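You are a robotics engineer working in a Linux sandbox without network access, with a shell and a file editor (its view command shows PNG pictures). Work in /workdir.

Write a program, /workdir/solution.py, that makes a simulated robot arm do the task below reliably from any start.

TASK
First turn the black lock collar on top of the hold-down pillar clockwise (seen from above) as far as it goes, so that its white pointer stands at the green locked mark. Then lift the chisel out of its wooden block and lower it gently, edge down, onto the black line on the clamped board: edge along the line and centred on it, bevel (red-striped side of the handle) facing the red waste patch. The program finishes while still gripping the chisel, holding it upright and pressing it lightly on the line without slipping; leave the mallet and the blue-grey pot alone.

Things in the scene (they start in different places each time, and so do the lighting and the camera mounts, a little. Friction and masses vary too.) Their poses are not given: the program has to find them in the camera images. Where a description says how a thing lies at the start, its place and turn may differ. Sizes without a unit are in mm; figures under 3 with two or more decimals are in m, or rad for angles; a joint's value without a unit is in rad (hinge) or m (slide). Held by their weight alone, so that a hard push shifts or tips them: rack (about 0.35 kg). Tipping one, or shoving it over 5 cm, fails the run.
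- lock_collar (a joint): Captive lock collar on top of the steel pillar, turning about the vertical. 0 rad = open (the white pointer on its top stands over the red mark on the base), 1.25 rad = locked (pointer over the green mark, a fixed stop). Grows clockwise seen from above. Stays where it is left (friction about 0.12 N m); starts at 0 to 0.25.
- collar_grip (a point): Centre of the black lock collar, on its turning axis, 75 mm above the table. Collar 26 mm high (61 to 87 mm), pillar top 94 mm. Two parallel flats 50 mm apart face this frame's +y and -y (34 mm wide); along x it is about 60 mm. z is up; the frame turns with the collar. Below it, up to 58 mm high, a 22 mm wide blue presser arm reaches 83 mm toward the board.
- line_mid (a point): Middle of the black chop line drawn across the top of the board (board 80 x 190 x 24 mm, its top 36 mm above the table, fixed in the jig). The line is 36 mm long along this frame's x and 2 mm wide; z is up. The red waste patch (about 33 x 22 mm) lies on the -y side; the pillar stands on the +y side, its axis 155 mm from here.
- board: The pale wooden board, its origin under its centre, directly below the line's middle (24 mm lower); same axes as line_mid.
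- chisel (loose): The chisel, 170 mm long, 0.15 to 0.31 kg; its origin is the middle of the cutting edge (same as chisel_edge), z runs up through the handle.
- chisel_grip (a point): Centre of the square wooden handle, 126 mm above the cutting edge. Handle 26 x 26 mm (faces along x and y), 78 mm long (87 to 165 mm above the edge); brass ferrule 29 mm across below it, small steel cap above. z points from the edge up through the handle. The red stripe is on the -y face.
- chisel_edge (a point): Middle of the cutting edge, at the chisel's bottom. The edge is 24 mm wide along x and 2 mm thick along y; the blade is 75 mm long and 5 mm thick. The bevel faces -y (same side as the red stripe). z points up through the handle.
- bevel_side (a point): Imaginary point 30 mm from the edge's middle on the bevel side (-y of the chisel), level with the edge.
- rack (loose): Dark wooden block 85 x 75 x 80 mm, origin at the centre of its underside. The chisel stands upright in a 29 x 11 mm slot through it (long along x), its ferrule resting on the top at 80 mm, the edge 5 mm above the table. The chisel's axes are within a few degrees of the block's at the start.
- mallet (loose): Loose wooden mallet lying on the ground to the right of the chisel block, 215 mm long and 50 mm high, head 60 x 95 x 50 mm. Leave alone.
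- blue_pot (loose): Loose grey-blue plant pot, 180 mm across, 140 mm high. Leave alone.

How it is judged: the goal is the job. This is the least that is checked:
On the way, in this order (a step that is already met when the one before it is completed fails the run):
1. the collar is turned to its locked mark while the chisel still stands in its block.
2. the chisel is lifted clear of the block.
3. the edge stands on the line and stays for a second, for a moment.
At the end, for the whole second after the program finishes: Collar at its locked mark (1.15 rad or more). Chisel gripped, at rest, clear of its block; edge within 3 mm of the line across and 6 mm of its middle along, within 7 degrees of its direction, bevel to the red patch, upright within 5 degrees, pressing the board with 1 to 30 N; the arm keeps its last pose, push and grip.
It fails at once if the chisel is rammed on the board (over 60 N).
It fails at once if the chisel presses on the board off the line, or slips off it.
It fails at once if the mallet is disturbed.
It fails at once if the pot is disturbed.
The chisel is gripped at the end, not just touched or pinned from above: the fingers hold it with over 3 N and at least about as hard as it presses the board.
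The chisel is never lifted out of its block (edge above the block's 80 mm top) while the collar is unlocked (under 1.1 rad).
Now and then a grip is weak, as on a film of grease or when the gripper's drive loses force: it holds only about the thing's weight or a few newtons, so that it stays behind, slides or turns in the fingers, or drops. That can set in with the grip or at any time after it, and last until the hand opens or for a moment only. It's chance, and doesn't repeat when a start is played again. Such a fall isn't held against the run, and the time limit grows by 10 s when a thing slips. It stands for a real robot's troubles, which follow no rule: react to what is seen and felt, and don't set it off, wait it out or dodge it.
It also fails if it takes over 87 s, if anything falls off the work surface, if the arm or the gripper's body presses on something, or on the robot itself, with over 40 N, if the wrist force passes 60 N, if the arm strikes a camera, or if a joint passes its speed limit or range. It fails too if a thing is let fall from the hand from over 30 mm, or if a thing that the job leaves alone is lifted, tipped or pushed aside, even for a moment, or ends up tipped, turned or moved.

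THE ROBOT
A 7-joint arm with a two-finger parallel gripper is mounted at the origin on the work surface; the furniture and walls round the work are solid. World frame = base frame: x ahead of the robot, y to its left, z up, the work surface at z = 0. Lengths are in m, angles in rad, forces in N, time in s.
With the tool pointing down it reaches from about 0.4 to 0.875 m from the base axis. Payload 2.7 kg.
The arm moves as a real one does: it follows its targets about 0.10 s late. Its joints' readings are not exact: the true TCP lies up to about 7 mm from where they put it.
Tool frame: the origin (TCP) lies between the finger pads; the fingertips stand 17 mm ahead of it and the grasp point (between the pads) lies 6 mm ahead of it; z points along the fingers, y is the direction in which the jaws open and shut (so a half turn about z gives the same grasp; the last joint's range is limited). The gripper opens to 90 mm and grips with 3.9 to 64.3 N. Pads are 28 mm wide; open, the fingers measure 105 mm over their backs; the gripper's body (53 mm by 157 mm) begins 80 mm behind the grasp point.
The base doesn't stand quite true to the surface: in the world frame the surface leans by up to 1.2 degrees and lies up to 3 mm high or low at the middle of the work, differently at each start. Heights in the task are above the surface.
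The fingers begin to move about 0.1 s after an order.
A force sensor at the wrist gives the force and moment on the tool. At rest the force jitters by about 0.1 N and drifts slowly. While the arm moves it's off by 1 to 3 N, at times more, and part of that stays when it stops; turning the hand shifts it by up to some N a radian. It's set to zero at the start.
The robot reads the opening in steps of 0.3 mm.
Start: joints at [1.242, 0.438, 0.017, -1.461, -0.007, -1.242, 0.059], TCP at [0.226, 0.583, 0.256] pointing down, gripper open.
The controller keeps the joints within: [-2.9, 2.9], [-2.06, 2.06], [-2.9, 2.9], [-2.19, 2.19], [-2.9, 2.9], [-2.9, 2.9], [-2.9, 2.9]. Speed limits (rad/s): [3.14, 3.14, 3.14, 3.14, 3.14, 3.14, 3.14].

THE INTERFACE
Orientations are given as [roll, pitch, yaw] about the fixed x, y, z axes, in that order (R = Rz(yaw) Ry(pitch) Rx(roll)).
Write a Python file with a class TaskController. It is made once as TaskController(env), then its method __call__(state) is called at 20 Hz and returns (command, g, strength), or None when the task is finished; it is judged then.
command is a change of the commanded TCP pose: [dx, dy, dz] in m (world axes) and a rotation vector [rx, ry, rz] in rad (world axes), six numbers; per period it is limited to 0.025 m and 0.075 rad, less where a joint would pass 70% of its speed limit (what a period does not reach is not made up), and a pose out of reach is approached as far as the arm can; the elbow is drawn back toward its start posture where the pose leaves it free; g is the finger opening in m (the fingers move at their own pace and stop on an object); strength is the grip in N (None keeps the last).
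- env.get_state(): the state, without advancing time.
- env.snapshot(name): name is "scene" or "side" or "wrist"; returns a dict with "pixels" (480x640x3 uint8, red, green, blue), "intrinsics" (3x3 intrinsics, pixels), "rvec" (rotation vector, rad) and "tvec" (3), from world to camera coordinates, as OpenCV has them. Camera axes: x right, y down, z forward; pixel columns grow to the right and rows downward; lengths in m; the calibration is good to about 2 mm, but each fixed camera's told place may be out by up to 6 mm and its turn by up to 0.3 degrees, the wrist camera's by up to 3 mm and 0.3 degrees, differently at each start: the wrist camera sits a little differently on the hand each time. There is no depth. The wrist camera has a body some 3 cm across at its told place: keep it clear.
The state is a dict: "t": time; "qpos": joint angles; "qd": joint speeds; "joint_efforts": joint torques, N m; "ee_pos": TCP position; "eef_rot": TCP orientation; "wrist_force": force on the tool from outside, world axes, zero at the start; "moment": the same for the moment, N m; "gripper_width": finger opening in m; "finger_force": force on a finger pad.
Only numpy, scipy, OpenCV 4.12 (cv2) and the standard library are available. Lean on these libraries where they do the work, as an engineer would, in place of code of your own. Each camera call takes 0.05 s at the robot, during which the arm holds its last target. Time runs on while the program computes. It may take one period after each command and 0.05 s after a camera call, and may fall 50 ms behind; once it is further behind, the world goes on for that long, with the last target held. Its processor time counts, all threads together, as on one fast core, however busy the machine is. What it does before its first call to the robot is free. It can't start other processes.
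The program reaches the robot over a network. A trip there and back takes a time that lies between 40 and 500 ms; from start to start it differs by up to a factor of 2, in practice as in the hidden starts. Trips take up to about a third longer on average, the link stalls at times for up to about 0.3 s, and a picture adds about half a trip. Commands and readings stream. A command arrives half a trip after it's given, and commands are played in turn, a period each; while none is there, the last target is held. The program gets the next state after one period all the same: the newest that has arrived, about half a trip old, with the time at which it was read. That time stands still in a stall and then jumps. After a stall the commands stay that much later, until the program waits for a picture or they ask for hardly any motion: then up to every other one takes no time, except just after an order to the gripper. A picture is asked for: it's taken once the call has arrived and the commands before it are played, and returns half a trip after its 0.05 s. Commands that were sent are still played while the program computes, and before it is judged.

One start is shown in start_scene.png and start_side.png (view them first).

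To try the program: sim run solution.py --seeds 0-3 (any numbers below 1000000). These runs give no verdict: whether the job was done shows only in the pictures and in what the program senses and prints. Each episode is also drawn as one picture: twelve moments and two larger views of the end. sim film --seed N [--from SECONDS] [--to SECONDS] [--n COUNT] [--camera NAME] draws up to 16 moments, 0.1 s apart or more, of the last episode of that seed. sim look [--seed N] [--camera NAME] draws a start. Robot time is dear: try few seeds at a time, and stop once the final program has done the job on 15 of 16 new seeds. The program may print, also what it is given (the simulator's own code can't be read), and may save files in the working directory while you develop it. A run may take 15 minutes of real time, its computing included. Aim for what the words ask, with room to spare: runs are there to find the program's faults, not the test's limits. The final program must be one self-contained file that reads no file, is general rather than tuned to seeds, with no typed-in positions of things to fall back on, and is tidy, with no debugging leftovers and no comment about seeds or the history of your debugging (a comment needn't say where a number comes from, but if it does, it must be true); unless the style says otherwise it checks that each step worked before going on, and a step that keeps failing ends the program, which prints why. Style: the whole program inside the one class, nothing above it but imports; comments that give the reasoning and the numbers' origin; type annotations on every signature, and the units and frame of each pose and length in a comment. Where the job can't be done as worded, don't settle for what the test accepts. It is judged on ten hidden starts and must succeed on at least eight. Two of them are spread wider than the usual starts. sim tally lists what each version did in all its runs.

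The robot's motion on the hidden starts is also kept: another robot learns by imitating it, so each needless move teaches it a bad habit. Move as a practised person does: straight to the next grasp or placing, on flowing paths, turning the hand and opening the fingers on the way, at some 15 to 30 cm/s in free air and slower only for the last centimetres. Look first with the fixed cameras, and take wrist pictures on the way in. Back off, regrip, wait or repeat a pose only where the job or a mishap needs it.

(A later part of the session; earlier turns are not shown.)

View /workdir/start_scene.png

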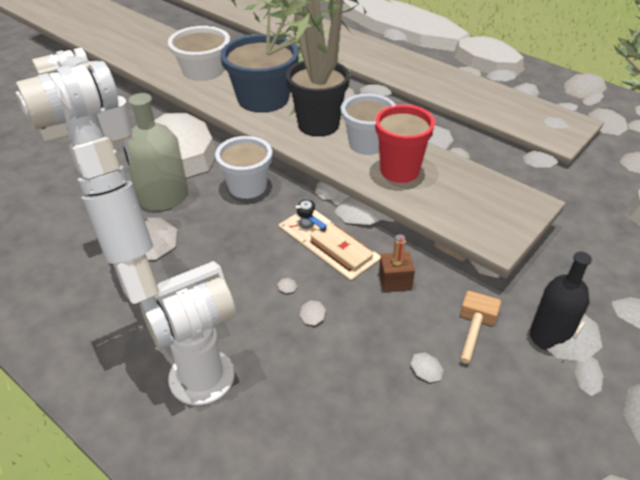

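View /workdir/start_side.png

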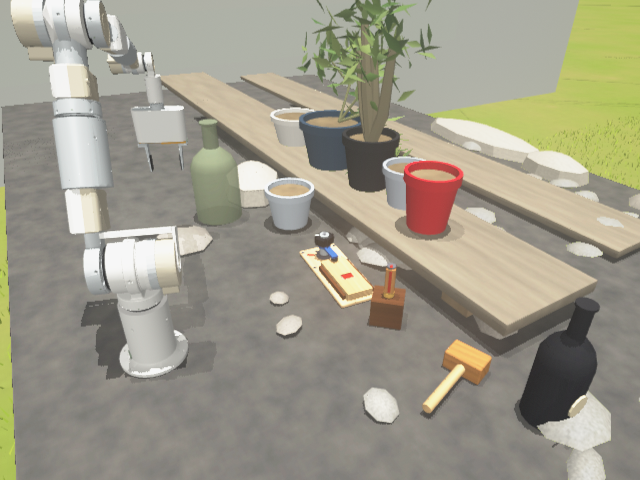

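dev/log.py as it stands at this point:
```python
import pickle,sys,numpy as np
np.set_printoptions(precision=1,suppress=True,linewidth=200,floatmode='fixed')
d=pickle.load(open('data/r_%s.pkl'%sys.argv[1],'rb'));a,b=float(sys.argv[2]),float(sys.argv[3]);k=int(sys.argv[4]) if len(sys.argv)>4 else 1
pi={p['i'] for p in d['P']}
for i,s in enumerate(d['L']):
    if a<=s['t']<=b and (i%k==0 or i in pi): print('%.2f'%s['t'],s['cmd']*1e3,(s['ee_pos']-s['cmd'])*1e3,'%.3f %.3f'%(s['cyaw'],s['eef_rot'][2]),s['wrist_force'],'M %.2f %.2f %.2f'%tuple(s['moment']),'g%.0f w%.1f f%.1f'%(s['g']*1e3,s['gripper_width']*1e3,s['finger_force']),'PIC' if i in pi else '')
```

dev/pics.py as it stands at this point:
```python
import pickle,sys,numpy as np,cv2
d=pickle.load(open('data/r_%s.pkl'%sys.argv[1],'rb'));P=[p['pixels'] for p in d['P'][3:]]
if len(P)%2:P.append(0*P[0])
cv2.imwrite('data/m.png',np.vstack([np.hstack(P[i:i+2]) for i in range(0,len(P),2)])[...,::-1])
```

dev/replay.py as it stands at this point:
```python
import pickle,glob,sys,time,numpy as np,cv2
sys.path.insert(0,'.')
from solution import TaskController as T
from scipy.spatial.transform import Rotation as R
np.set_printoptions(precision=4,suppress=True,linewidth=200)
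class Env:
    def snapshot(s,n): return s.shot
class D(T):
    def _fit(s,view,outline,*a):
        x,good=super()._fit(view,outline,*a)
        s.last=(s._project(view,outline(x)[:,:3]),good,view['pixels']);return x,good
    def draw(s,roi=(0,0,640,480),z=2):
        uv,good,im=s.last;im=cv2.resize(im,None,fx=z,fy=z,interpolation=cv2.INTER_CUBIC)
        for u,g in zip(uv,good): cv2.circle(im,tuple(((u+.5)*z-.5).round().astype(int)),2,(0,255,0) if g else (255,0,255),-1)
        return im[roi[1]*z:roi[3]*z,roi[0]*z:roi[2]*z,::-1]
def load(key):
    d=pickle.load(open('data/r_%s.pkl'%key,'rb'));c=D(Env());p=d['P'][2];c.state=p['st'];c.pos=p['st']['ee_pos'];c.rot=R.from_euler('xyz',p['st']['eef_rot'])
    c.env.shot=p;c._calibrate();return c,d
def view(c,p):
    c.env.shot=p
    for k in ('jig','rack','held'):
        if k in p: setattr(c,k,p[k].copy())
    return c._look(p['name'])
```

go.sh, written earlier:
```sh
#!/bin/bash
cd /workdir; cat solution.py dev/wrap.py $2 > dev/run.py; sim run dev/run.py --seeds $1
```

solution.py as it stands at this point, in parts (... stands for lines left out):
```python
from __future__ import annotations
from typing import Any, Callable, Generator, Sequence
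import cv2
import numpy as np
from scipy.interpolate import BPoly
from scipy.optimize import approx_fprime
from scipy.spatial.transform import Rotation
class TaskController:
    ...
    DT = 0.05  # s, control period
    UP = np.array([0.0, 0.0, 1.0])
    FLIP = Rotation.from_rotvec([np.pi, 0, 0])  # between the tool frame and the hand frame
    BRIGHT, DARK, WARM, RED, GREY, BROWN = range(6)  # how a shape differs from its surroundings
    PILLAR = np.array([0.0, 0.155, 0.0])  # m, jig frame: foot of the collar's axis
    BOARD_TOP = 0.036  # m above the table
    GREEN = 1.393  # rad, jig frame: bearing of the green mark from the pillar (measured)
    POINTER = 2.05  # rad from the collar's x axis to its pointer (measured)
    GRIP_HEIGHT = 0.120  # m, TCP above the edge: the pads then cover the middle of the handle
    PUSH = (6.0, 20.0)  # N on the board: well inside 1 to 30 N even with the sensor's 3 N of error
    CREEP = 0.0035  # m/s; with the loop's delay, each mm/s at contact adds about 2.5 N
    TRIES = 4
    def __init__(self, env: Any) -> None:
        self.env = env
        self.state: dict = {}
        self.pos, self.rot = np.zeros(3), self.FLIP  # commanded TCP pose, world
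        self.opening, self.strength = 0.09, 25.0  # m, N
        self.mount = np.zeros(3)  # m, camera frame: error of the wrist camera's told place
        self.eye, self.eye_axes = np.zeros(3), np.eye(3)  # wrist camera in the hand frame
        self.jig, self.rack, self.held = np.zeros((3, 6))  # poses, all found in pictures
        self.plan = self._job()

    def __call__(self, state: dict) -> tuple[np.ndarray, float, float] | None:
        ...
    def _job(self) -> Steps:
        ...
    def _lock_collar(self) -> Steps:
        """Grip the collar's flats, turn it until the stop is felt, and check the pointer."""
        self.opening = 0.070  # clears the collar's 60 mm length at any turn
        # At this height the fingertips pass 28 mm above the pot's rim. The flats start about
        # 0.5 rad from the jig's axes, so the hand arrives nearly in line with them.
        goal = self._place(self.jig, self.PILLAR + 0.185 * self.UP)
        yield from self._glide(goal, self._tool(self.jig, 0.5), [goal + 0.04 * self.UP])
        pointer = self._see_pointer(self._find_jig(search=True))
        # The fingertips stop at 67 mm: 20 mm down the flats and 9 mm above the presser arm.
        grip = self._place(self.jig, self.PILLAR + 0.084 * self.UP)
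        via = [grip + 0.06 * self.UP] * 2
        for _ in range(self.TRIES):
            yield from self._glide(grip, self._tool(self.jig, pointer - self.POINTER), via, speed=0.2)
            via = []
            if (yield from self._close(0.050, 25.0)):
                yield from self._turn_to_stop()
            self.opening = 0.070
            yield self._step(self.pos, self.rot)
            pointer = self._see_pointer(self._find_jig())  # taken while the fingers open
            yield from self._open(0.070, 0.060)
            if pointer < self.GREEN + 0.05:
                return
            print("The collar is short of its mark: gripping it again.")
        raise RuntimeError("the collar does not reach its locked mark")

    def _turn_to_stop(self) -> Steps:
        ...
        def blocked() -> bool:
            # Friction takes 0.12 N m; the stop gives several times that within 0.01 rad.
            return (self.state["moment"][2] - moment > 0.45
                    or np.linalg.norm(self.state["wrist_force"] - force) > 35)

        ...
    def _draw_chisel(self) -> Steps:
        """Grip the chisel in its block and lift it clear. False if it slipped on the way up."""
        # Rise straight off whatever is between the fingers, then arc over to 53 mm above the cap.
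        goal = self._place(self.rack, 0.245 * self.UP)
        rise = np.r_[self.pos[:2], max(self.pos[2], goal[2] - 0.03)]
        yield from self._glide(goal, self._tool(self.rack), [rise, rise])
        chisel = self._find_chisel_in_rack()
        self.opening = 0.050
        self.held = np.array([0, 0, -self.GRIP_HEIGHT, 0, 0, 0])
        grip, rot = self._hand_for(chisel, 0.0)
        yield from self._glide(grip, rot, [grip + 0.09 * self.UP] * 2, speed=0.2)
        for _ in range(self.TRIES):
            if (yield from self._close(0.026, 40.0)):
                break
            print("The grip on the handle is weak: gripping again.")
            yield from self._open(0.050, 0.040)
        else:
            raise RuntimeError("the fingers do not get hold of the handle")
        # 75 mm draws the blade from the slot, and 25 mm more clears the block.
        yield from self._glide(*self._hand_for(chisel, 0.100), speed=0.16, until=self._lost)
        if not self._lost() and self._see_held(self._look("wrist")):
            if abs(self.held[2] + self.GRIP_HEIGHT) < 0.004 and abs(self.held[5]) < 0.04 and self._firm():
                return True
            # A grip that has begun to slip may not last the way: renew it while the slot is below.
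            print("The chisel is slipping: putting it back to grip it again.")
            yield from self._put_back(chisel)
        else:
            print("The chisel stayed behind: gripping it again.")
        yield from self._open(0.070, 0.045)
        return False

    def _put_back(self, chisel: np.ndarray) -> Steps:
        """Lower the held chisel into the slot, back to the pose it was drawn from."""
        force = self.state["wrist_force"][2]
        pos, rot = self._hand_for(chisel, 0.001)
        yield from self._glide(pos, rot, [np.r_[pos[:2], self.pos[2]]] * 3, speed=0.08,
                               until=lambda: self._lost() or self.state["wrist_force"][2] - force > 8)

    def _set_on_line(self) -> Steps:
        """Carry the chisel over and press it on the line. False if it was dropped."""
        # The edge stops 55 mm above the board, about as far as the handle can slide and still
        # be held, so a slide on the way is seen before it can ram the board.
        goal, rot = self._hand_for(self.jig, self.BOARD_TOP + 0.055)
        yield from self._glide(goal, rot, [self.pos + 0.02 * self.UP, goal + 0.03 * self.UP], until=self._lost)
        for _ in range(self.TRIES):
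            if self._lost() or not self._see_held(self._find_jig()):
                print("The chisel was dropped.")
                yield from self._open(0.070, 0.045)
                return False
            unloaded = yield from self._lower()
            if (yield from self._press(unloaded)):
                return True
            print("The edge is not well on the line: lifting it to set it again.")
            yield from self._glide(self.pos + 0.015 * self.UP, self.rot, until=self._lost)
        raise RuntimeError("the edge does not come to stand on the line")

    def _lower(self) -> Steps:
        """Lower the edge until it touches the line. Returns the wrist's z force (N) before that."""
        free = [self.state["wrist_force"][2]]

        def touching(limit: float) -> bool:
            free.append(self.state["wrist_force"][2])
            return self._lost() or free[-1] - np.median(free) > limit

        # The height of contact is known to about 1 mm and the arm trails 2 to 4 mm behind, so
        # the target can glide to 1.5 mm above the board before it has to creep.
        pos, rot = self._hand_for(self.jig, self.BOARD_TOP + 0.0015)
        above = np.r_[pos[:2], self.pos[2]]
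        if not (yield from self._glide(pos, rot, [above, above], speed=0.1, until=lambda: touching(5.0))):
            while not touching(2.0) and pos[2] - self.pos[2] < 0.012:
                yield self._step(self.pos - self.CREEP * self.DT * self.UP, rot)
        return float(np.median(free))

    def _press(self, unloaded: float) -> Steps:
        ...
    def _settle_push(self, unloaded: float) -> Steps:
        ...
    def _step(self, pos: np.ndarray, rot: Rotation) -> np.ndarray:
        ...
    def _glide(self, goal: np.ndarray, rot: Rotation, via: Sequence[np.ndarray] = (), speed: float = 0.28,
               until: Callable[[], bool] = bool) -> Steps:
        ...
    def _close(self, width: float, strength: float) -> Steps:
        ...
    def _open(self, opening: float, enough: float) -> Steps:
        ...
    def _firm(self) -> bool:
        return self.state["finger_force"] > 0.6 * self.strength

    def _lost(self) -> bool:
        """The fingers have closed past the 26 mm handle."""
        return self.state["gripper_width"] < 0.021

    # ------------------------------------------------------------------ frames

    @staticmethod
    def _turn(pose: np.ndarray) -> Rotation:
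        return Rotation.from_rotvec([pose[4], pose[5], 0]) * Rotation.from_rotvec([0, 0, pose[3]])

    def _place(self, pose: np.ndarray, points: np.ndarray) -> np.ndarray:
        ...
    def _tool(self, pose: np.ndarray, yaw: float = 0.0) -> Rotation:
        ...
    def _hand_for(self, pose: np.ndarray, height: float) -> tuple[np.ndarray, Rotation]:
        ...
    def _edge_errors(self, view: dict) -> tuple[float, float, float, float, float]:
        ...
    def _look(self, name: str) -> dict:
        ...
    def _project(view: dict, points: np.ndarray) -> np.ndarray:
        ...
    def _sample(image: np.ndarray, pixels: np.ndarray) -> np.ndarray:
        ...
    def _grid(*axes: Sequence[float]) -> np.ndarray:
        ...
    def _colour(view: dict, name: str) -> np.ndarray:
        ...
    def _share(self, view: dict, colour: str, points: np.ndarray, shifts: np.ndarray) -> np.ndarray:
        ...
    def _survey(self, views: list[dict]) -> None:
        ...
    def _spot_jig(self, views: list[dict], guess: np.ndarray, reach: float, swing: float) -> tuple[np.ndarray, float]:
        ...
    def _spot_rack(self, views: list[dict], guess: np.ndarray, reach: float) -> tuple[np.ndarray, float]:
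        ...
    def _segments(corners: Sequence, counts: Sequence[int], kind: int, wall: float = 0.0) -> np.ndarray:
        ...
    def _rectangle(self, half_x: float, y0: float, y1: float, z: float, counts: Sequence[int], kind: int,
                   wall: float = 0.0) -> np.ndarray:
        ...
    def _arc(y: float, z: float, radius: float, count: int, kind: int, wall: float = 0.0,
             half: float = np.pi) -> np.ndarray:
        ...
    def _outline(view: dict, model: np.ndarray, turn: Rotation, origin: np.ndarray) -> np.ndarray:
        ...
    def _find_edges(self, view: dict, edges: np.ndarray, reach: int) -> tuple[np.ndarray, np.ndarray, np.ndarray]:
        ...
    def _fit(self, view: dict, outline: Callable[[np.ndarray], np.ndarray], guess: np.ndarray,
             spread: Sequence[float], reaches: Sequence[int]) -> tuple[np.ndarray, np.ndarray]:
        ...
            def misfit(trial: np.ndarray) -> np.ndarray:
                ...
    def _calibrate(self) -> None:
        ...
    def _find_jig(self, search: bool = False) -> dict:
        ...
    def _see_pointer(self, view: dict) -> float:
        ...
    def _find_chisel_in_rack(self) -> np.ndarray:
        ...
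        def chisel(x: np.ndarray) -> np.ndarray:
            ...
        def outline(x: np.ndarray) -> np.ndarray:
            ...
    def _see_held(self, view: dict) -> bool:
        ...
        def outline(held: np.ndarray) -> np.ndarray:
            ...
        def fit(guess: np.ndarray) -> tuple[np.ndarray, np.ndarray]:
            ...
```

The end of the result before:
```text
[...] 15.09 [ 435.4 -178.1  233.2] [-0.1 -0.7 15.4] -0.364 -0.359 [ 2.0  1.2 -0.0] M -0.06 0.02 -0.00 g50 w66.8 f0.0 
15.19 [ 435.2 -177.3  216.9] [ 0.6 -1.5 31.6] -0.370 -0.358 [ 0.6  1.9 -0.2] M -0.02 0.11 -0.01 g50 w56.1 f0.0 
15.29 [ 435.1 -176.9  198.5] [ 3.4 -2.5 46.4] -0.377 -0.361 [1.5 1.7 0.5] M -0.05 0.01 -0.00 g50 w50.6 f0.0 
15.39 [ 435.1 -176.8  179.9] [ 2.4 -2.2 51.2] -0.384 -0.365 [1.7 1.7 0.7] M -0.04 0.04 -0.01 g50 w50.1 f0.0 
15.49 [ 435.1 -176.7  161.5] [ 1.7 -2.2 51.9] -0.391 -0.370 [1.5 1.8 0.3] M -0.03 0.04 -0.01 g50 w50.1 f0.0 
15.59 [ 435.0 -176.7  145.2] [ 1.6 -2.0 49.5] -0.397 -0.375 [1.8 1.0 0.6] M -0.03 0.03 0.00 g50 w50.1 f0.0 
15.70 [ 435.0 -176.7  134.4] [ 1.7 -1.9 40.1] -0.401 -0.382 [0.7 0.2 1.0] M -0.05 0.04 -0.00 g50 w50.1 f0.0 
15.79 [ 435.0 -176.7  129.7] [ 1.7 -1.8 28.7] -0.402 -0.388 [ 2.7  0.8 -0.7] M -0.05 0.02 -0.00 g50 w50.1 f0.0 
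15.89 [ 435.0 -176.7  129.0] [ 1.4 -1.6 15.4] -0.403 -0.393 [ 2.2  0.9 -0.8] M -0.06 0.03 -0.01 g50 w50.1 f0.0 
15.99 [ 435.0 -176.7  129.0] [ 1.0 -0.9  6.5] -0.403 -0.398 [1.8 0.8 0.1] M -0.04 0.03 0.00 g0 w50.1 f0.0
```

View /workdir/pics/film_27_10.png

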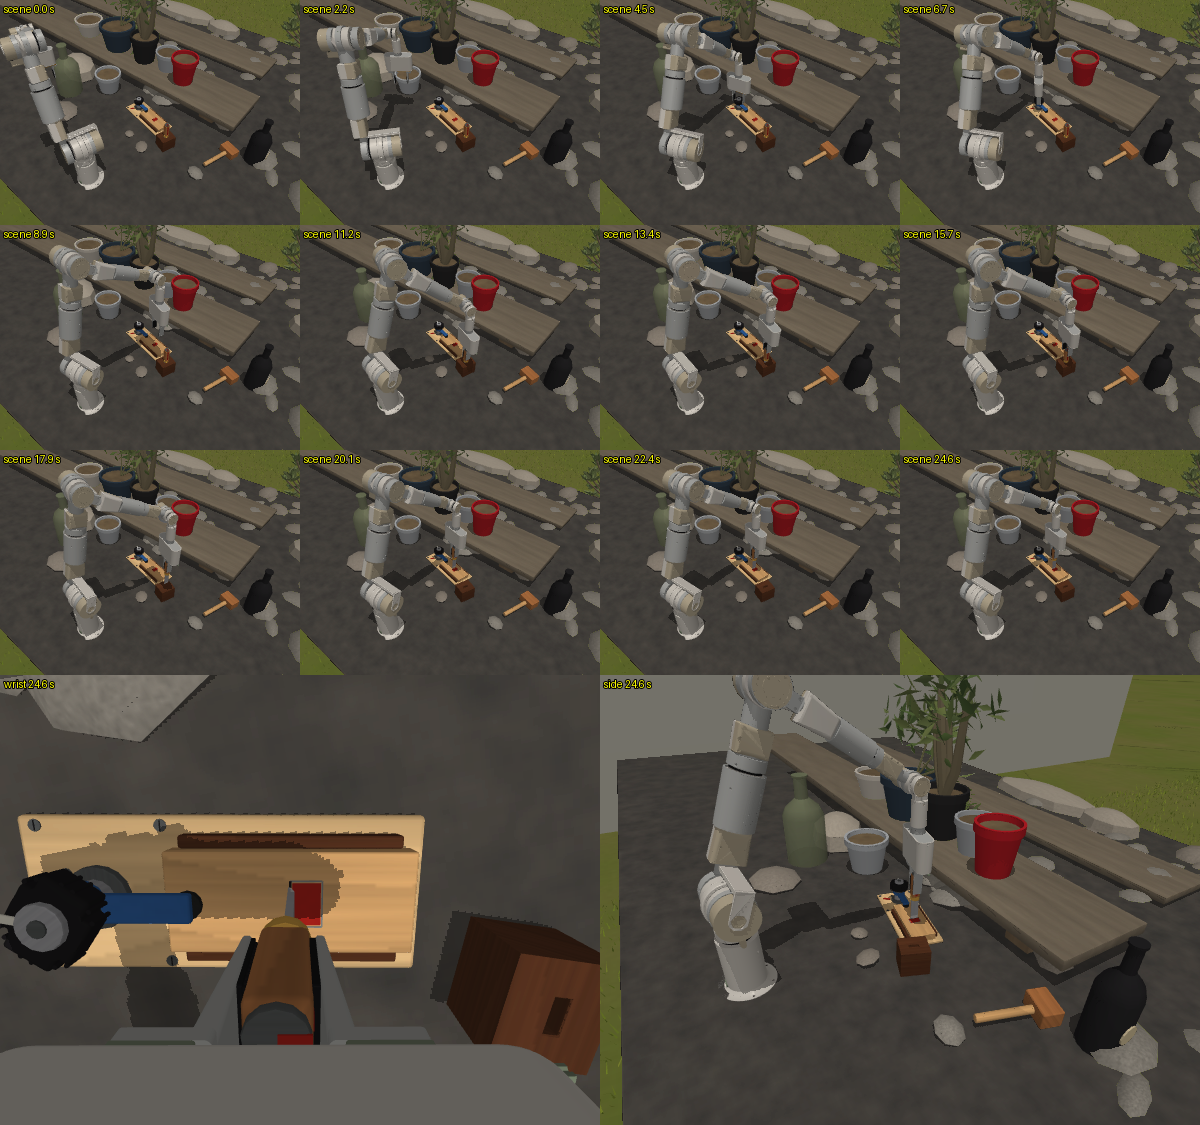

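```bash
cd /workdir; cat > dev/q.py <<'E'
import pickle,glob,numpy as np
np.set_printoptions(precision=2,suppress=True,linewidth=200)
for f in sorted(glob.glob('data/r_*.pkl')):
    L=pickle.load(open(f,'rb'))['L'];q=np.array([s['qpos'] for s in L]);p=np.array([s['ee_pos'] for s in L]);i=q[:,3].argmin()
    ff=np.array([s['finger_force'] for s in L]);w=np.array([s['gripper_width'] for s in L])
    print(f,q.min(0),q.max(0),'r,z at q4 min',np.hypot(*p[i,:2]).round(3),p[i,2].round(3),'rmin',np.hypot(*p[:,:2].T).min().round(3))
E
python3 dev/q.py
```

```text
data/r_297875.pkl [-0.52  0.26 -0.34 -1.9  -0.02 -1.25 -1.38] [ 1.24  0.61  0.06 -1.38  0.24 -0.81  1.16] r,z at q4 min 0.507 0.156 rmin 0.506
data/r_301196.pkl [-0.23  0.33 -0.2  -1.72 -0.01 -1.24 -0.18] [ 1.24  0.75  0.06 -1.3   0.18 -0.94  1.42] r,z at q4 min 0.574 0.133 rmin 0.565
data/r_302246.pkl [-0.34  0.24 -0.24 -1.91 -0.01 -1.24 -0.73] [ 1.24  0.6   0.02 -1.46  0.18 -0.88  0.86] r,z at q4 min 0.497 0.132 rmin 0.493
data/r_302927.pkl [-0.33  0.22 -0.37 -1.92 -0.04 -1.24 -0.53] [ 1.24  0.53  0.09 -1.46  0.24 -0.77  0.7 ] r,z at q4 min 0.504 0.086 rmin 0.471
data/r_304112.pkl [-0.44  0.22 -0.33 -1.91 -0.01 -1.28 -0.14] [ 1.24  0.64  0.09 -1.33  0.25 -0.82  1.07] r,z at q4 min 0.504 0.158 rmin 0.502
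data/r_312208.pkl [-0.12  0.14 -0.34 -2.   -0.01 -1.24 -0.69] [ 1.24  0.59  0.06 -1.46  0.2  -0.84  1.04] r,z at q4 min 0.449 0.129 rmin 0.427
data/r_312278.pkl [-0.16  0.12 -0.33 -2.07 -0.01 -1.24 -0.75] [ 1.24  0.6   0.02 -1.46  0.23 -0.78  0.89] r,z at q4 min 0.431 0.123 rmin 0.426
data/r_313935.pkl [-0.43  0.3  -0.24 -1.71 -0.01 -1.24 -0.74] [ 1.24  0.71  0.07 -1.36  0.2  -0.96  1.33] r,z at q4 min 0.582 0.165 rmin 0.55
data/r_314601.pkl [-0.33  0.28 -0.3  -1.82 -0.01 -1.24 -1.39] [ 1.24  0.63  0.02 -1.46  0.22 -0.89  1.14] r,z at q4 min 0.537 0.134 rmin 0.53
data/r_315619.pkl [-0.39  0.33 -0.25 -1.74 -0.01 -1.3  -0.24] [ 1.24  0.7   0.07 -1.28  0.21 -0.95  1.34] r,z at q4 min 0.573 0.162 rmin 0.571
data/r_321001.pkl [-0.23  0.19 -0.3  -1.98 -0.01 -1.24 -0.1 ] [ 1.24  0.61  0.04 -1.46  0.24 -0.85  1.07] r,z at q4 min 0.47 0.131 rmin 0.464
data/r_325873.pkl [-0.31  0.2  -0.34 -1.94 -0.02 -1.24 -0.23] [ 1.24  0.53  0.11 -1.46  0.22 -0.78  0.92] r,z at q4 min 0.487 0.159 rmin 0.486
```

```bash
cd /workdir; python3 - <<'E'
s=open('solution.py').read()
def rep(a,b,n=1):
    global s
    assert s.count(a)>=1,a
    s=s.replace(a,b)
rep('''            if (yield from self._close(0.050, 25.0)):
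''','''            # A light grip turns the collar, and lets the pads slide rather than bind on its axis.
            if (yield from self._close(0.050, 16.0)):
''')
rep("- force) > 35)","- force) > 45)")
rep("self.GREEN + 0.05:","self.GREEN + 0.03:")
rep("0.09, 25.0  # m, N","0.09, 16.0  # m, N")
a=s.index("        # 75 mm draws the blade"); b=s.index("    def _lower(")
s=s[:a]+'''        # 75 mm draws the blade from the slot, and 25 mm more clears the block.
        yield from self._glide(*self._hand_for(chisel, 0.100), speed=0.16, until=self._watch_grip)
        if not self._lost() and self._grip_will_last():
            if self._hand_for(chisel, 0.095)[0][2] > self.pos[2]:  # make up for a slide that has ended
                yield from self._glide(*self._hand_for(chisel, 0.100), speed=0.16, until=self._watch_grip)
            return True
        print("The chisel slipped on the way up: gripping it again in its block.")
        if not self._lost():
            yield from self._put_back(chisel)
        yield from self._open(0.070, 0.045)
        return False

    def _grip_will_last(self) -> bool:
        """Judge the grip while the slot is still below: firm, well down the handle, not sliding."""
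        for _ in range(2):  # a second picture only if the first shows that the chisel has moved
            before = self.held
            seen = self._see_held(self._look("wrist"))
            if not self._firm() or -self.held[2] > self.GRIP_HEIGHT + 0.025:
                return False
            if seen and abs(self.held[2] - before[2]) < limit and abs(self.held[5] - before[5]) < 0.04:
                return True
            limit = 0.001
        return False

    def _put_back(self, chisel: np.ndarray) -> Steps:
        """Lower the held chisel into the slot, slowly enough to keep within its 2.5 mm of play."""
        force = self.state["wrist_force"][2]
        pos, rot = self._hand_for(chisel, 0.002)
        yield from self._glide(pos, rot, [np.r_[pos[:2], self.pos[2]]] * 3, speed=0.06,
                               until=lambda: self._lost() or self.state["wrist_force"][2] - force > 8)

    def _set_on_line(self) -> Steps:
        """Carry the chisel over and press it on the line. False if it was dropped."""
        # The edge stops 55 mm above the board, about as far as the handle can slide and still
        # be held, so a slide on the way is seen before it can ram the board.
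        goal, rot = self._hand_for(self.jig, self.BOARD_TOP + 0.055)
        yield from self._glide(goal, rot, [self.pos + 0.02 * self.UP, goal + 0.03 * self.UP], until=self._watch_grip)
        for _ in range(self.TRIES):
            if self._lost():
                print("The chisel was dropped.")
                yield from self._open(0.070, 0.045)
                return False
            if not self._see_held(self._find_jig()):
                yield self._step(self.pos, self.rot)
                continue
            unloaded = yield from self._lower()
            if (yield from self._press(unloaded)):
                return True
            print("The edge is not well on the line: lifting it to set it again.")
            yield from self._glide(self.pos + 0.02 * self.UP, self.rot, until=self._watch_grip)
        raise RuntimeError("the edge does not come to stand on the line")

'''+s[b:]
rep('''        for _ in range(2):  # a second picture only if the first shows that the chisel has moved
''','''        # m of slide allowed since the grip; if there was more, since the first picture.
        for limit in (0.004, 0.001):
''')
rep("            limit = 0.001\n","")
rep("return self._lost() or free[-1]","return self._watch_grip() or free[-1]")
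rep("> 0.6 * self.strength","> 0.85 * self.strength")
rep('''    # ------------------------------------------------------------------ frames''','''    def _watch_grip(self) -> bool:
        """Squeeze with all the gripper has if the pads go slack. True once the chisel is gone."""
        if not self._firm():
            self.strength = 64.0
        return self._lost()

    # ------------------------------------------------------------------ frames''')
open('solution.py','w').write(s)
E
cat > dev/inject.py <<'E'
_W=TaskController
class TaskController(_W):
    """Development only: imitates grip faults to exercise the recoveries."""
    mode=None;n=0;over=False
    def _draw_chisel(s):
        s.phase='draw';return (yield from super()._draw_chisel())
    def _set_on_line(s):
        s.phase='carry';s.n=0;return (yield from super()._set_on_line())
    phase=''
    def hook(s,r):
        c,g,f=r;mode=MODES.get(s.key);held=s.opening==0 and s.phase
        if s.over: return r
        if mode=='behind' and held and s.phase=='draw':
            if c[2]>1e-4 or s.n: s.n+=1
            if s.n and s.n<14: return c,.03,f
            if s.n>=14: s.over=True
        if mode=='weak' and s.phase=='carry':
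            s.n+=1
            if g>.03: s.over=True;return r
            if s.n>10: return c,g,3.9
        if mode=='slide' and s.phase=='carry':
            s.n+=1
            if s.n==12: return c,.0285,f
        if mode=='drop' and s.phase=='carry':
            s.n+=1
            if 12<=s.n<20: return c,.04,f
        return r
MODES={'325873':'behind','302927':'weak','313935':'slide','297875':'drop'}
E
dev/go.sh 6-9 dev/inject.py | grep -v -e '^    jig' -e pads -e survey;  dev/go.sh 11 dev/inject.py | grep -v -e '^    jig' -e pads -e survey
```

```text
seed 6: ran (20.17 s, 0.07 s of it while the program computed)
  peaks (forces smoothed over 0.04 s; joint_speed as a share of its limit): {'wrist_N': 25.8, 'joint_speed': 0.37}
  printed:
    key 302246
    pointer 2.376999999999982 35 161.49219 599.708
    pointer 1.376999999999995 37 90.41406 486.73438
    rack [ 0.446  -0.224   0.0051  0.2618  0.0091  0.0097] [ 0.4357 -0.2356  0.0058  0.2495  0.0089  0.0093  0.0004  0.0003 -0.0143] 0.8541666666666666 0.725
    held [-0.001  -0.0004 -0.1205 -0.0003 -0.0037  0.0047] 0.98
    held [-0.001  -0.0009 -0.1203 -0.0005 -0.0064  0.0054] 1.0
    held [-0.0012 -0.001  -0.1201 -0.0006 -0.0072  0.0076] 1.0
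    errors [ 0.0003  0.0007  0.0005  0.0017 -0.0003] 8.996560312823922
    DONE 17.5 [6.8 6.6 6.7 6.5 6.5 6.1 5.9]
seed 7: ran (20.6 s)
  peaks (forces smoothed over 0.04 s; joint_speed as a share of its limit): {'wrist_N': 21.36, 'joint_speed': 0.34}
  printed:
    key 313935
    pointer 2.5649999999999795 40 115.515625 706.05664
    pointer 1.376999999999995 37 78.74609 388.52344
    rack [ 0.542  -0.28   -0.0018  0.2618  0.0239 -0.0088] [ 0.5494 -0.2832  0.0017  0.2627  0.0235 -0.0087 -0.0001  0.0013 -0.0227] 0.9166666666666666 0.85
    held [-0.0002 -0.0008 -0.1205 -0.0003 -0.0081  0.0006] 0.86
    held [-0.0004 -0.0012 -0.1532 -0.0004 -0.0079 -0.    ] 0.98
    held [-0.0006 -0.0015 -0.1535 -0.0005 -0.0099 -0.0001] 0.96
    errors [ 0.      0.0003 -0.0007  0.0041 -0.0021] 8.576047135894113
    DONE 17.9 [ 7.6  8.1  9.2  9.7 10.4 11.  11.5]
seed 8: ran (23.58 s, 0.07 s of it while the program computed)
  peaks (forces smoothed over 0.04 s; joint_speed as a share of its limit): {'wrist_N': 16.84, 'joint_speed': 0.34}
  printed:
    key 325873
    pointer 2.4209999999999816 40 93.75781 571.6406
    pointer 1.380999999999995 38 82.84375 449.80957
    rack [ 0.532  -0.256   0.0031 -0.5236  0.0012  0.0071] [ 0.5263 -0.2548  0.004  -0.5548  0.0005  0.0064 -0.0008  0.0002 -0.0212] 0.875 0.75
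    held [ 0.0185  0.0004 -0.1774 -0.     -0.0041 -0.0985] 0.28
    The chisel slipped on the way up: gripping it again in its block.
    rack [ 0.5263 -0.2548  0.0032 -0.5548  0.0005  0.0064] [ 0.5263 -0.255   0.0047 -0.5547 -0.0002  0.006  -0.0007  0.0006 -0.0385] 0.8958333333333334 0.75
    held [ 0.0001 -0.0005 -0.1218 -0.0002 -0.0031 -0.0018] 0.88
    held [ 0.0001 -0.0009 -0.1219 -0.0004 -0.0055 -0.0024] 0.94
    held [-0.0001 -0.0008 -0.122  -0.0004 -0.005  -0.0008] 1.0
    errors [ 0.0002  0.0003  0.0004  0.0004 -0.0008] 8.921904657525195
    DONE 21.0 [7.7 7.4 7.8 7.4 7.6 7.8 7.4]
seed 9: ran (19.81 s, 0.06 s of it while the program computed)
  peaks (forces smoothed over 0.04 s; joint_speed as a share of its limit): {'wrist_N': 15.38, 'joint_speed': 0.33}
  printed:
    key 302927
    pointer 2.4569999999999808 33 263.91016 687.66406
    pointer 1.380999999999995 34 127.4668 419.45898
    rack [ 0.508  -0.27    0.0055 -0.7854 -0.0067  0.0063] [ 0.5087 -0.28    0.0057 -0.8417 -0.0075  0.006  -0.0001 -0.     -0.0308] 0.8958333333333334 0.9
    held [ 0.0005 -0.0002 -0.1175 -0.     -0.001  -0.0029] 1.0
    held [ 0.0008 -0.0002 -0.1177  0.     -0.0012 -0.0052] 1.0
    held [ 0.0007 -0.0001 -0.1181  0.0001 -0.0006 -0.0051] 1.0
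    errors [ 0.0007 -0.0006  0.001   0.0021 -0.0005] 3.0464020199698827
    The handle slides in the fingers: gripping it again where it stands.
    held [-0.     -0.0001 -0.117   0.0001 -0.0004  0.0046] 0.98
    errors [ 0.0006 -0.0002  0.0015  0.0076  0.    ] 8.949022555719825
    DONE 17.2 [6.4 6.4 6.6 6.8 6.8 6.8 6.7]
seed 6 drawn, picture: /workdir/pics/film_31_6.png
seed 7 drawn, picture: /workdir/pics/film_31_7.png
seed 8 drawn, picture: /workdir/pics/film_31_8.png
seed 9 drawn, picture: /workdir/pics/film_31_9.png
4 run
seed 11: ran (19.27 s, 0.17 s of it while the program computed)
  peaks (forces smoothed over 0.04 s; joint_speed as a share of its limit): {'wrist_N': 15.38, 'joint_speed': 0.47}
  printed:
    key 297875
    pointer 2.588999999999979 42 157.00977 751.9863
    pointer 1.380999999999995 38 144.6875 645.40625
    rack [ 0.574  -0.334   0.0032  0.9163 -0.0017 -0.0098] [ 0.574  -0.3419  0.0039  0.877  -0.002  -0.0099  0.0009  0.0011 -0.032 ] 0.875 0.925
    held [-0.0018 -0.0007 -0.12   -0.0003 -0.0074  0.0066] 0.98
    The chisel was dropped.
    rack [ 0.574  -0.3419  0.0032  0.877  -0.002  -0.0099] [ 0.5719 -0.3401  0.0042 -2.2881 -0.0019 -0.0102  0.0028  0.      0.0117] 1.0 0.125
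    rack [ 0.574  -0.3419  0.0032  0.877  -0.002  -0.0099] [ 0.572  -0.3398  0.004  -2.2876 -0.0017 -0.0102  0.0029  0.      0.0024] 1.0 0.125
    rack [ 0.574  -0.3419  0.0032  0.877  -0.002  -0.0099] [ 0.5719 -0.3397  0.004  -2.2898 -0.0015 -0.0103  0.0027  0.      0.0067] 1.0 0.125
    rack [ 0.574  -0.3419  0.0032  0.877  -0.002  -0.0099] [ 0.572  -0.3397  0.0044 -2.288  -0.002  -0.0102  0.0028 -0.     -0.0021] 1.0 0.125
    Stopped: the chisel is not standing in its block.
seed 11 drawn, picture: /workdir/pics/film_32_11.png
1 run
```

```bash
cd /workdir; python3 dev/log.py 325873 10.6 15 2; python3 dev/pics.py 325873; sim film --seed 11 --from 14 --to 16.5 --n 12 --camera side
```

View /workdir/data/m.png

View /workdir/pics/film_32_11.png

```text
10.67 [ 526.5 -254.2  131.0] [ 0.1  0.8 -3.3] -0.576 -0.577 [-0.5  7.1  2.1] M 0.11 0.02 -0.04 g0 w25.9 f40.0 
10.77 [ 526.6 -254.2  137.3] [-0.2  0.8 -9.6] -0.576 -0.576 [-0.5  6.3 -2.0] M -0.01 -0.00 -0.03 g0 w25.9 f40.0 
10.88 [ 526.7 -254.2  148.8] [  0.1   0.3 -19.1] -0.576 -0.576 [-0.2  6.6 -0.6] M -0.02 -0.02 -0.04 g0 w29.2 f0.0 
10.97 [ 526.8 -254.2  163.6] [ -2.0   1.0 -29.1] -0.576 -0.577 [-1.7  6.8 -0.7] M -0.01 0.01 -0.03 g0 w30.0 f0.0 
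11.02 [ 526.8 -254.2  179.0] [ -3.2   1.5 -41.0] -0.576 -0.577 [-0.6  7.1 -1.2] M 0.00 0.02 -0.03 g0 w30.0 f0.0 
11.02 [ 526.9 -254.3  194.4] [ -3.3   1.5 -56.4] -0.576 -0.577 [-0.6  7.1 -1.2] M 0.00 0.02 -0.03 g0 w30.0 f0.0 
11.27 [ 527.0 -254.3  209.2] [  0.5   0.1 -43.6] -0.576 -0.576 [0.0 6.9 0.8] M -0.02 -0.03 -0.03 g0 w30.0 f0.0 
11.38 [ 527.1 -254.3  220.7] [ -1.1   0.8 -53.7] -0.576 -0.576 [-0.3  5.6 -1.5] M -0.02 0.00 -0.04 g0 w30.0 f0.0 
11.47 [ 527.2 -254.3  227.1] [ -1.4   0.9 -48.4] -0.576 -0.576 [ 0.1  6.4 -0.6] M -0.02 -0.01 -0.04 g0 w30.0 f0.0 
11.57 [ 527.2 -254.3  229.0] [ -0.1   0.4 -33.7] -0.576 -0.576 [-0.4  6.8  0.3] M -0.02 -0.03 -0.03 g0 w30.0 f0.0 
11.67 [ 527.1 -254.3  229.0] [  0.3   0.2 -19.8] -0.576 -0.576 [ 0.4  6.5 -0.1] M -0.01 -0.02 -0.03 g0 w28.1 f0.0 PIC
12.10 [ 527.1 -254.3  229.0] [0.3 0.4 0.9] -0.576 -0.576 [-0.6  6.4 -0.0] M -0.01 -0.02 -0.03 g70 w0.6 f0.0 
12.21 [ 527.1 -254.3  229.0] [0.3 0.2 0.9] -0.576 -0.576 [-0.5  6.3 -0.1] M -0.02 -0.01 -0.04 g70 w0.6 f0.0 
12.30 [ 527.1 -254.3  229.0] [0.6 0.2 0.8] -0.576 -0.576 [-0.7  6.4 -0.3] M -0.01 -0.01 -0.03 g70 w6.1 f0.0 
12.41 [ 527.1 -254.3  229.0] [0.9 0.1 1.4] -0.576 -0.576 [-0.4  6.1 -0.0] M -0.01 -0.01 -0.03 g70 w18.4 f0.0 
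12.51 [ 527.1 -254.3  229.0] [ 1.2 -0.0  1.8] -0.576 -0.576 [-0.4  6.4 -0.1] M -0.03 -0.01 -0.03 g70 w30.3 f0.0 
12.61 [ 527.1 -254.3  229.0] [ 1.4 -0.1  2.1] -0.576 -0.576 [-0.6  6.3 -0.1] M -0.02 -0.01 -0.04 g70 w42.4 f0.0 
12.70 [ 527.2 -254.3  230.8] [ 1.6 -0.2  0.6] -0.574 -0.576 [-0.3  6.4 -0.1] M -0.02 -0.01 -0.03 g70 w53.4 f0.0 
12.80 [ 527.5 -254.6  239.0] [ 1.1  0.1 -7.7] -0.565 -0.576 [-0.3  6.1  0.2] M -0.02 -0.01 -0.03 g70 w65.2 f0.0 
12.90 [ 527.8 -254.9  247.3] [  0.3   0.6 -15.6] -0.557 -0.575 [ 0.4  6.2 -0.5] M -0.03 -0.04 -0.04 g70 w69.3 f0.0 
13.00 [ 527.8 -254.9  249.0] [ -3.1   1.9 -13.8] -0.555 -0.569 [-0.7  6.2 -1.5] M -0.00 0.03 -0.03 g70 w69.9 f0.0 
13.05 [ 527.8 -254.9  248.9] [-3.1  1.8 -9.6] -0.555 -0.564 [-0.4  5.7 -0.8] M -0.01 0.01 -0.04 g50 w69.9 f0.0 PIC
13.26 [ 527.8 -254.9  248.3] [-0.2  0.5  1.7] -0.555 -0.556 [-0.3  6.4 -0.2] M -0.03 -0.02 -0.03 g50 w70.1 f0.0 
13.34 [ 527.6 -254.7  243.2] [-0.1  0.4  6.7] -0.557 -0.555 [-0.5  6.5 -0.3] M -0.02 -0.00 -0.03 g50 w70.1 f0.0 
13.45 [ 527.3 -254.4  231.6] [ 0.4  0.0 18.3] -0.560 -0.555 [-0.4  6.2 -0.1] M -0.03 -0.01 -0.03 g50 w64.4 f0.0 
13.55 [ 527.0 -254.2  214.2] [ 2.3 -0.7 35.1] -0.566 -0.555 [0.4 5.8 0.5] M -0.03 -0.04 -0.04 g50 w53.6 f0.0 
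13.66 [ 526.8 -254.1  194.4] [ 3.1 -1.1 45.3] -0.572 -0.559 [-0.4  6.7  1.2] M -0.01 -0.01 -0.03 g50 w50.3 f0.0 
13.75 [ 526.8 -254.1  174.5] [ 1.9 -0.8 48.8] -0.579 -0.563 [-0.9  6.9  0.6] M -0.02 0.00 -0.03 g50 w50.1 f0.0 
13.84 [ 526.8 -254.0  155.3] [ 1.4 -1.0 49.8] -0.585 -0.568 [-0.2  6.4  1.3] M -0.01 0.00 -0.04 g50 w50.1 f0.0 
13.96 [ 526.8 -254.0  140.5] [ 1.1 -1.5 41.3] -0.590 -0.575 [-0.9  6.4  0.1] M -0.01 0.00 -0.04 g50 w50.1 f0.0 
14.05 [ 526.8 -254.0  132.2] [ 0.9 -1.8 31.9] -0.592 -0.579 [-1.6  6.9 -0.9] M -0.01 -0.01 -0.04 g50 w50.1 f0.0 
14.16 [ 526.8 -254.0  129.8] [ 0.6 -1.7 17.3] -0.593 -0.584 [-1.1  5.9 -1.1] M -0.02 -0.02 -0.04 g50 w50.1 f0.0 
14.26 [ 526.8 -254.0  129.7] [ 0.5 -0.9  7.5] -0.593 -0.589 [-0.1  6.4 -0.4] M -0.01 -0.01 -0.03 g0 w50.1 f0.0 
14.36 [ 526.8 -254.0  129.7] [ 0.4 -0.4  3.1] -0.593 -0.591 [-0.4  7.1 -0.1] M -0.01 -0.01 -0.04 g0 w50.1 f0.0 
14.45 [ 526.8 -254.0  129.7] [ 0.5 -0.3  2.2] -0.593 -0.592 [-0.2  6.3  0.2] M -0.00 -0.00 -0.04 g0 w49.2 f0.0 
14.55 [ 526.8 -254.0  129.7] [ 0.6 -0.1  1.9] -0.593 -0.593 [-0.5  6.5  0.2] M -0.01 -0.00 -0.03 g0 w39.9 f0.0 
14.65 [ 526.8 -254.0  129.7] [0.5 0.2 1.6] -0.593 -0.593 [-0.4  6.5  0.0] M -0.02 -0.01 -0.04 g0 w28.1 f0.0 
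14.75 [ 526.8 -254.0  130.3] [0.5 0.2 0.9] -0.593 -0.594 [-1.3  6.6  4.3] M 0.01 0.25 -0.03 g0 w25.9 f40.0 
14.86 [ 526.8 -254.0  134.2] [ 0.6  0.2 -3.0] -0.593 -0.595 [-2.2  6.5  7.8] M -0.01 0.43 -0.03 g0 w25.9 f40.0 
14.96 [ 526.9 -254.0  143.2] [  0.6   0.2 -12.0] -0.593 -0.595 [-2.4  6.5  9.9] M 0.02 0.52 -0.03 g0 w25.9 f40.0 
picture: /workdir/pics/part_0_11.png
```

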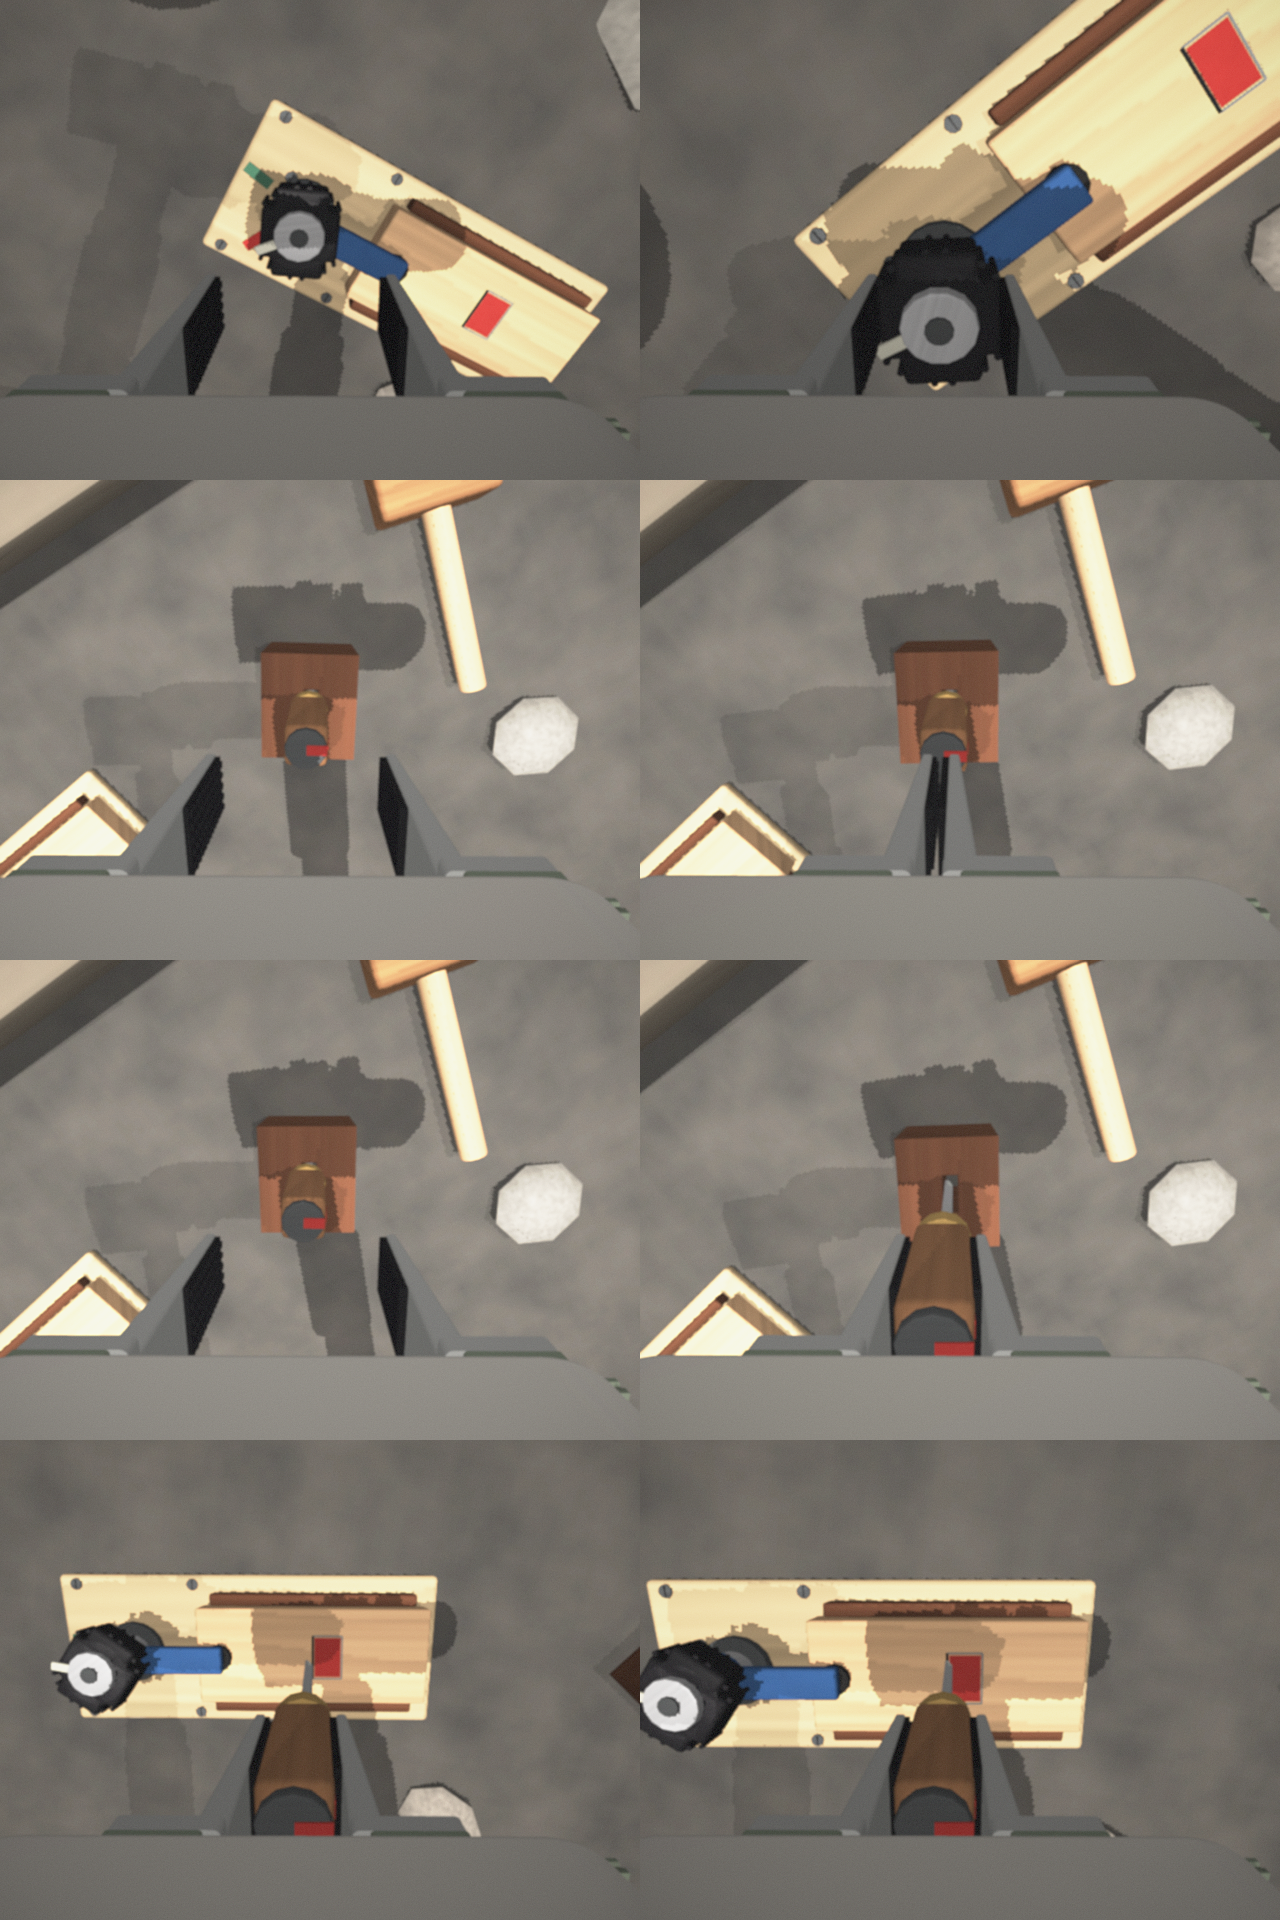

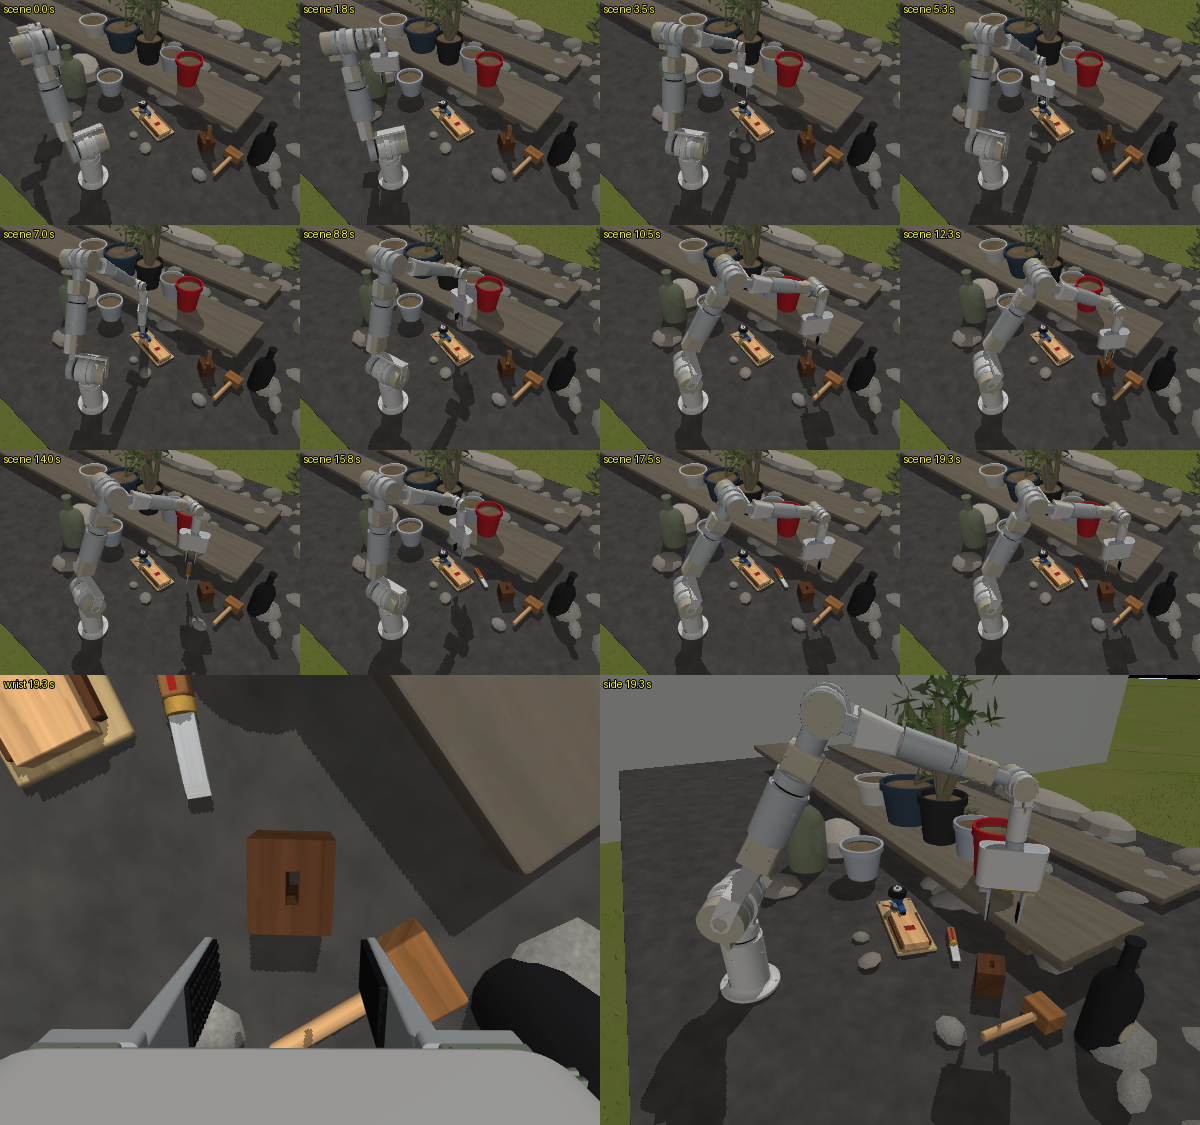

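```bash
cd /workdir; cat > dev/fin.py <<'E'
import sys;sys.path.insert(0,'dev')
from replay import *
import io,contextlib
ims=[]
keys=sys.argv[1:] or [f[7:13] for f in sorted(glob.glob('data/r_*.pkl'))]
for key in keys:
    with contextlib.redirect_stdout(io.StringIO()):
        c,d=load(key);p=d['P'][-1]
        if 'jig' not in p: continue
        v=view(c,p)
    a,b=np.meshgrid(np.arange(.026,-.008,-.0001),np.arange(.012,-.012,-.0001),indexing='ij')
    P=c._place(c.jig,np.c_[a.ravel(),b.ravel(),0*a.ravel()+.036])
    im=cv2.remap(v['pixels'],c._project(v,P).reshape(*a.shape,2).astype(np.float32),None,cv2.INTER_CUBIC)
    im=(255*(im/255)**.7).astype(np.uint8)[...,::-1].copy();cv2.putText(im,key,(5,15),0,.5,(0,0,0));ims.append(im)
while len(ims)%6: ims.append(0*ims[0])
cv2.imwrite('data/m.png',np.vstack([np.hstack(ims[i:i+6]) for i in range(0,len(ims),6)]))
E
python3 dev/fin.py
```

View /workdir/data/m.png

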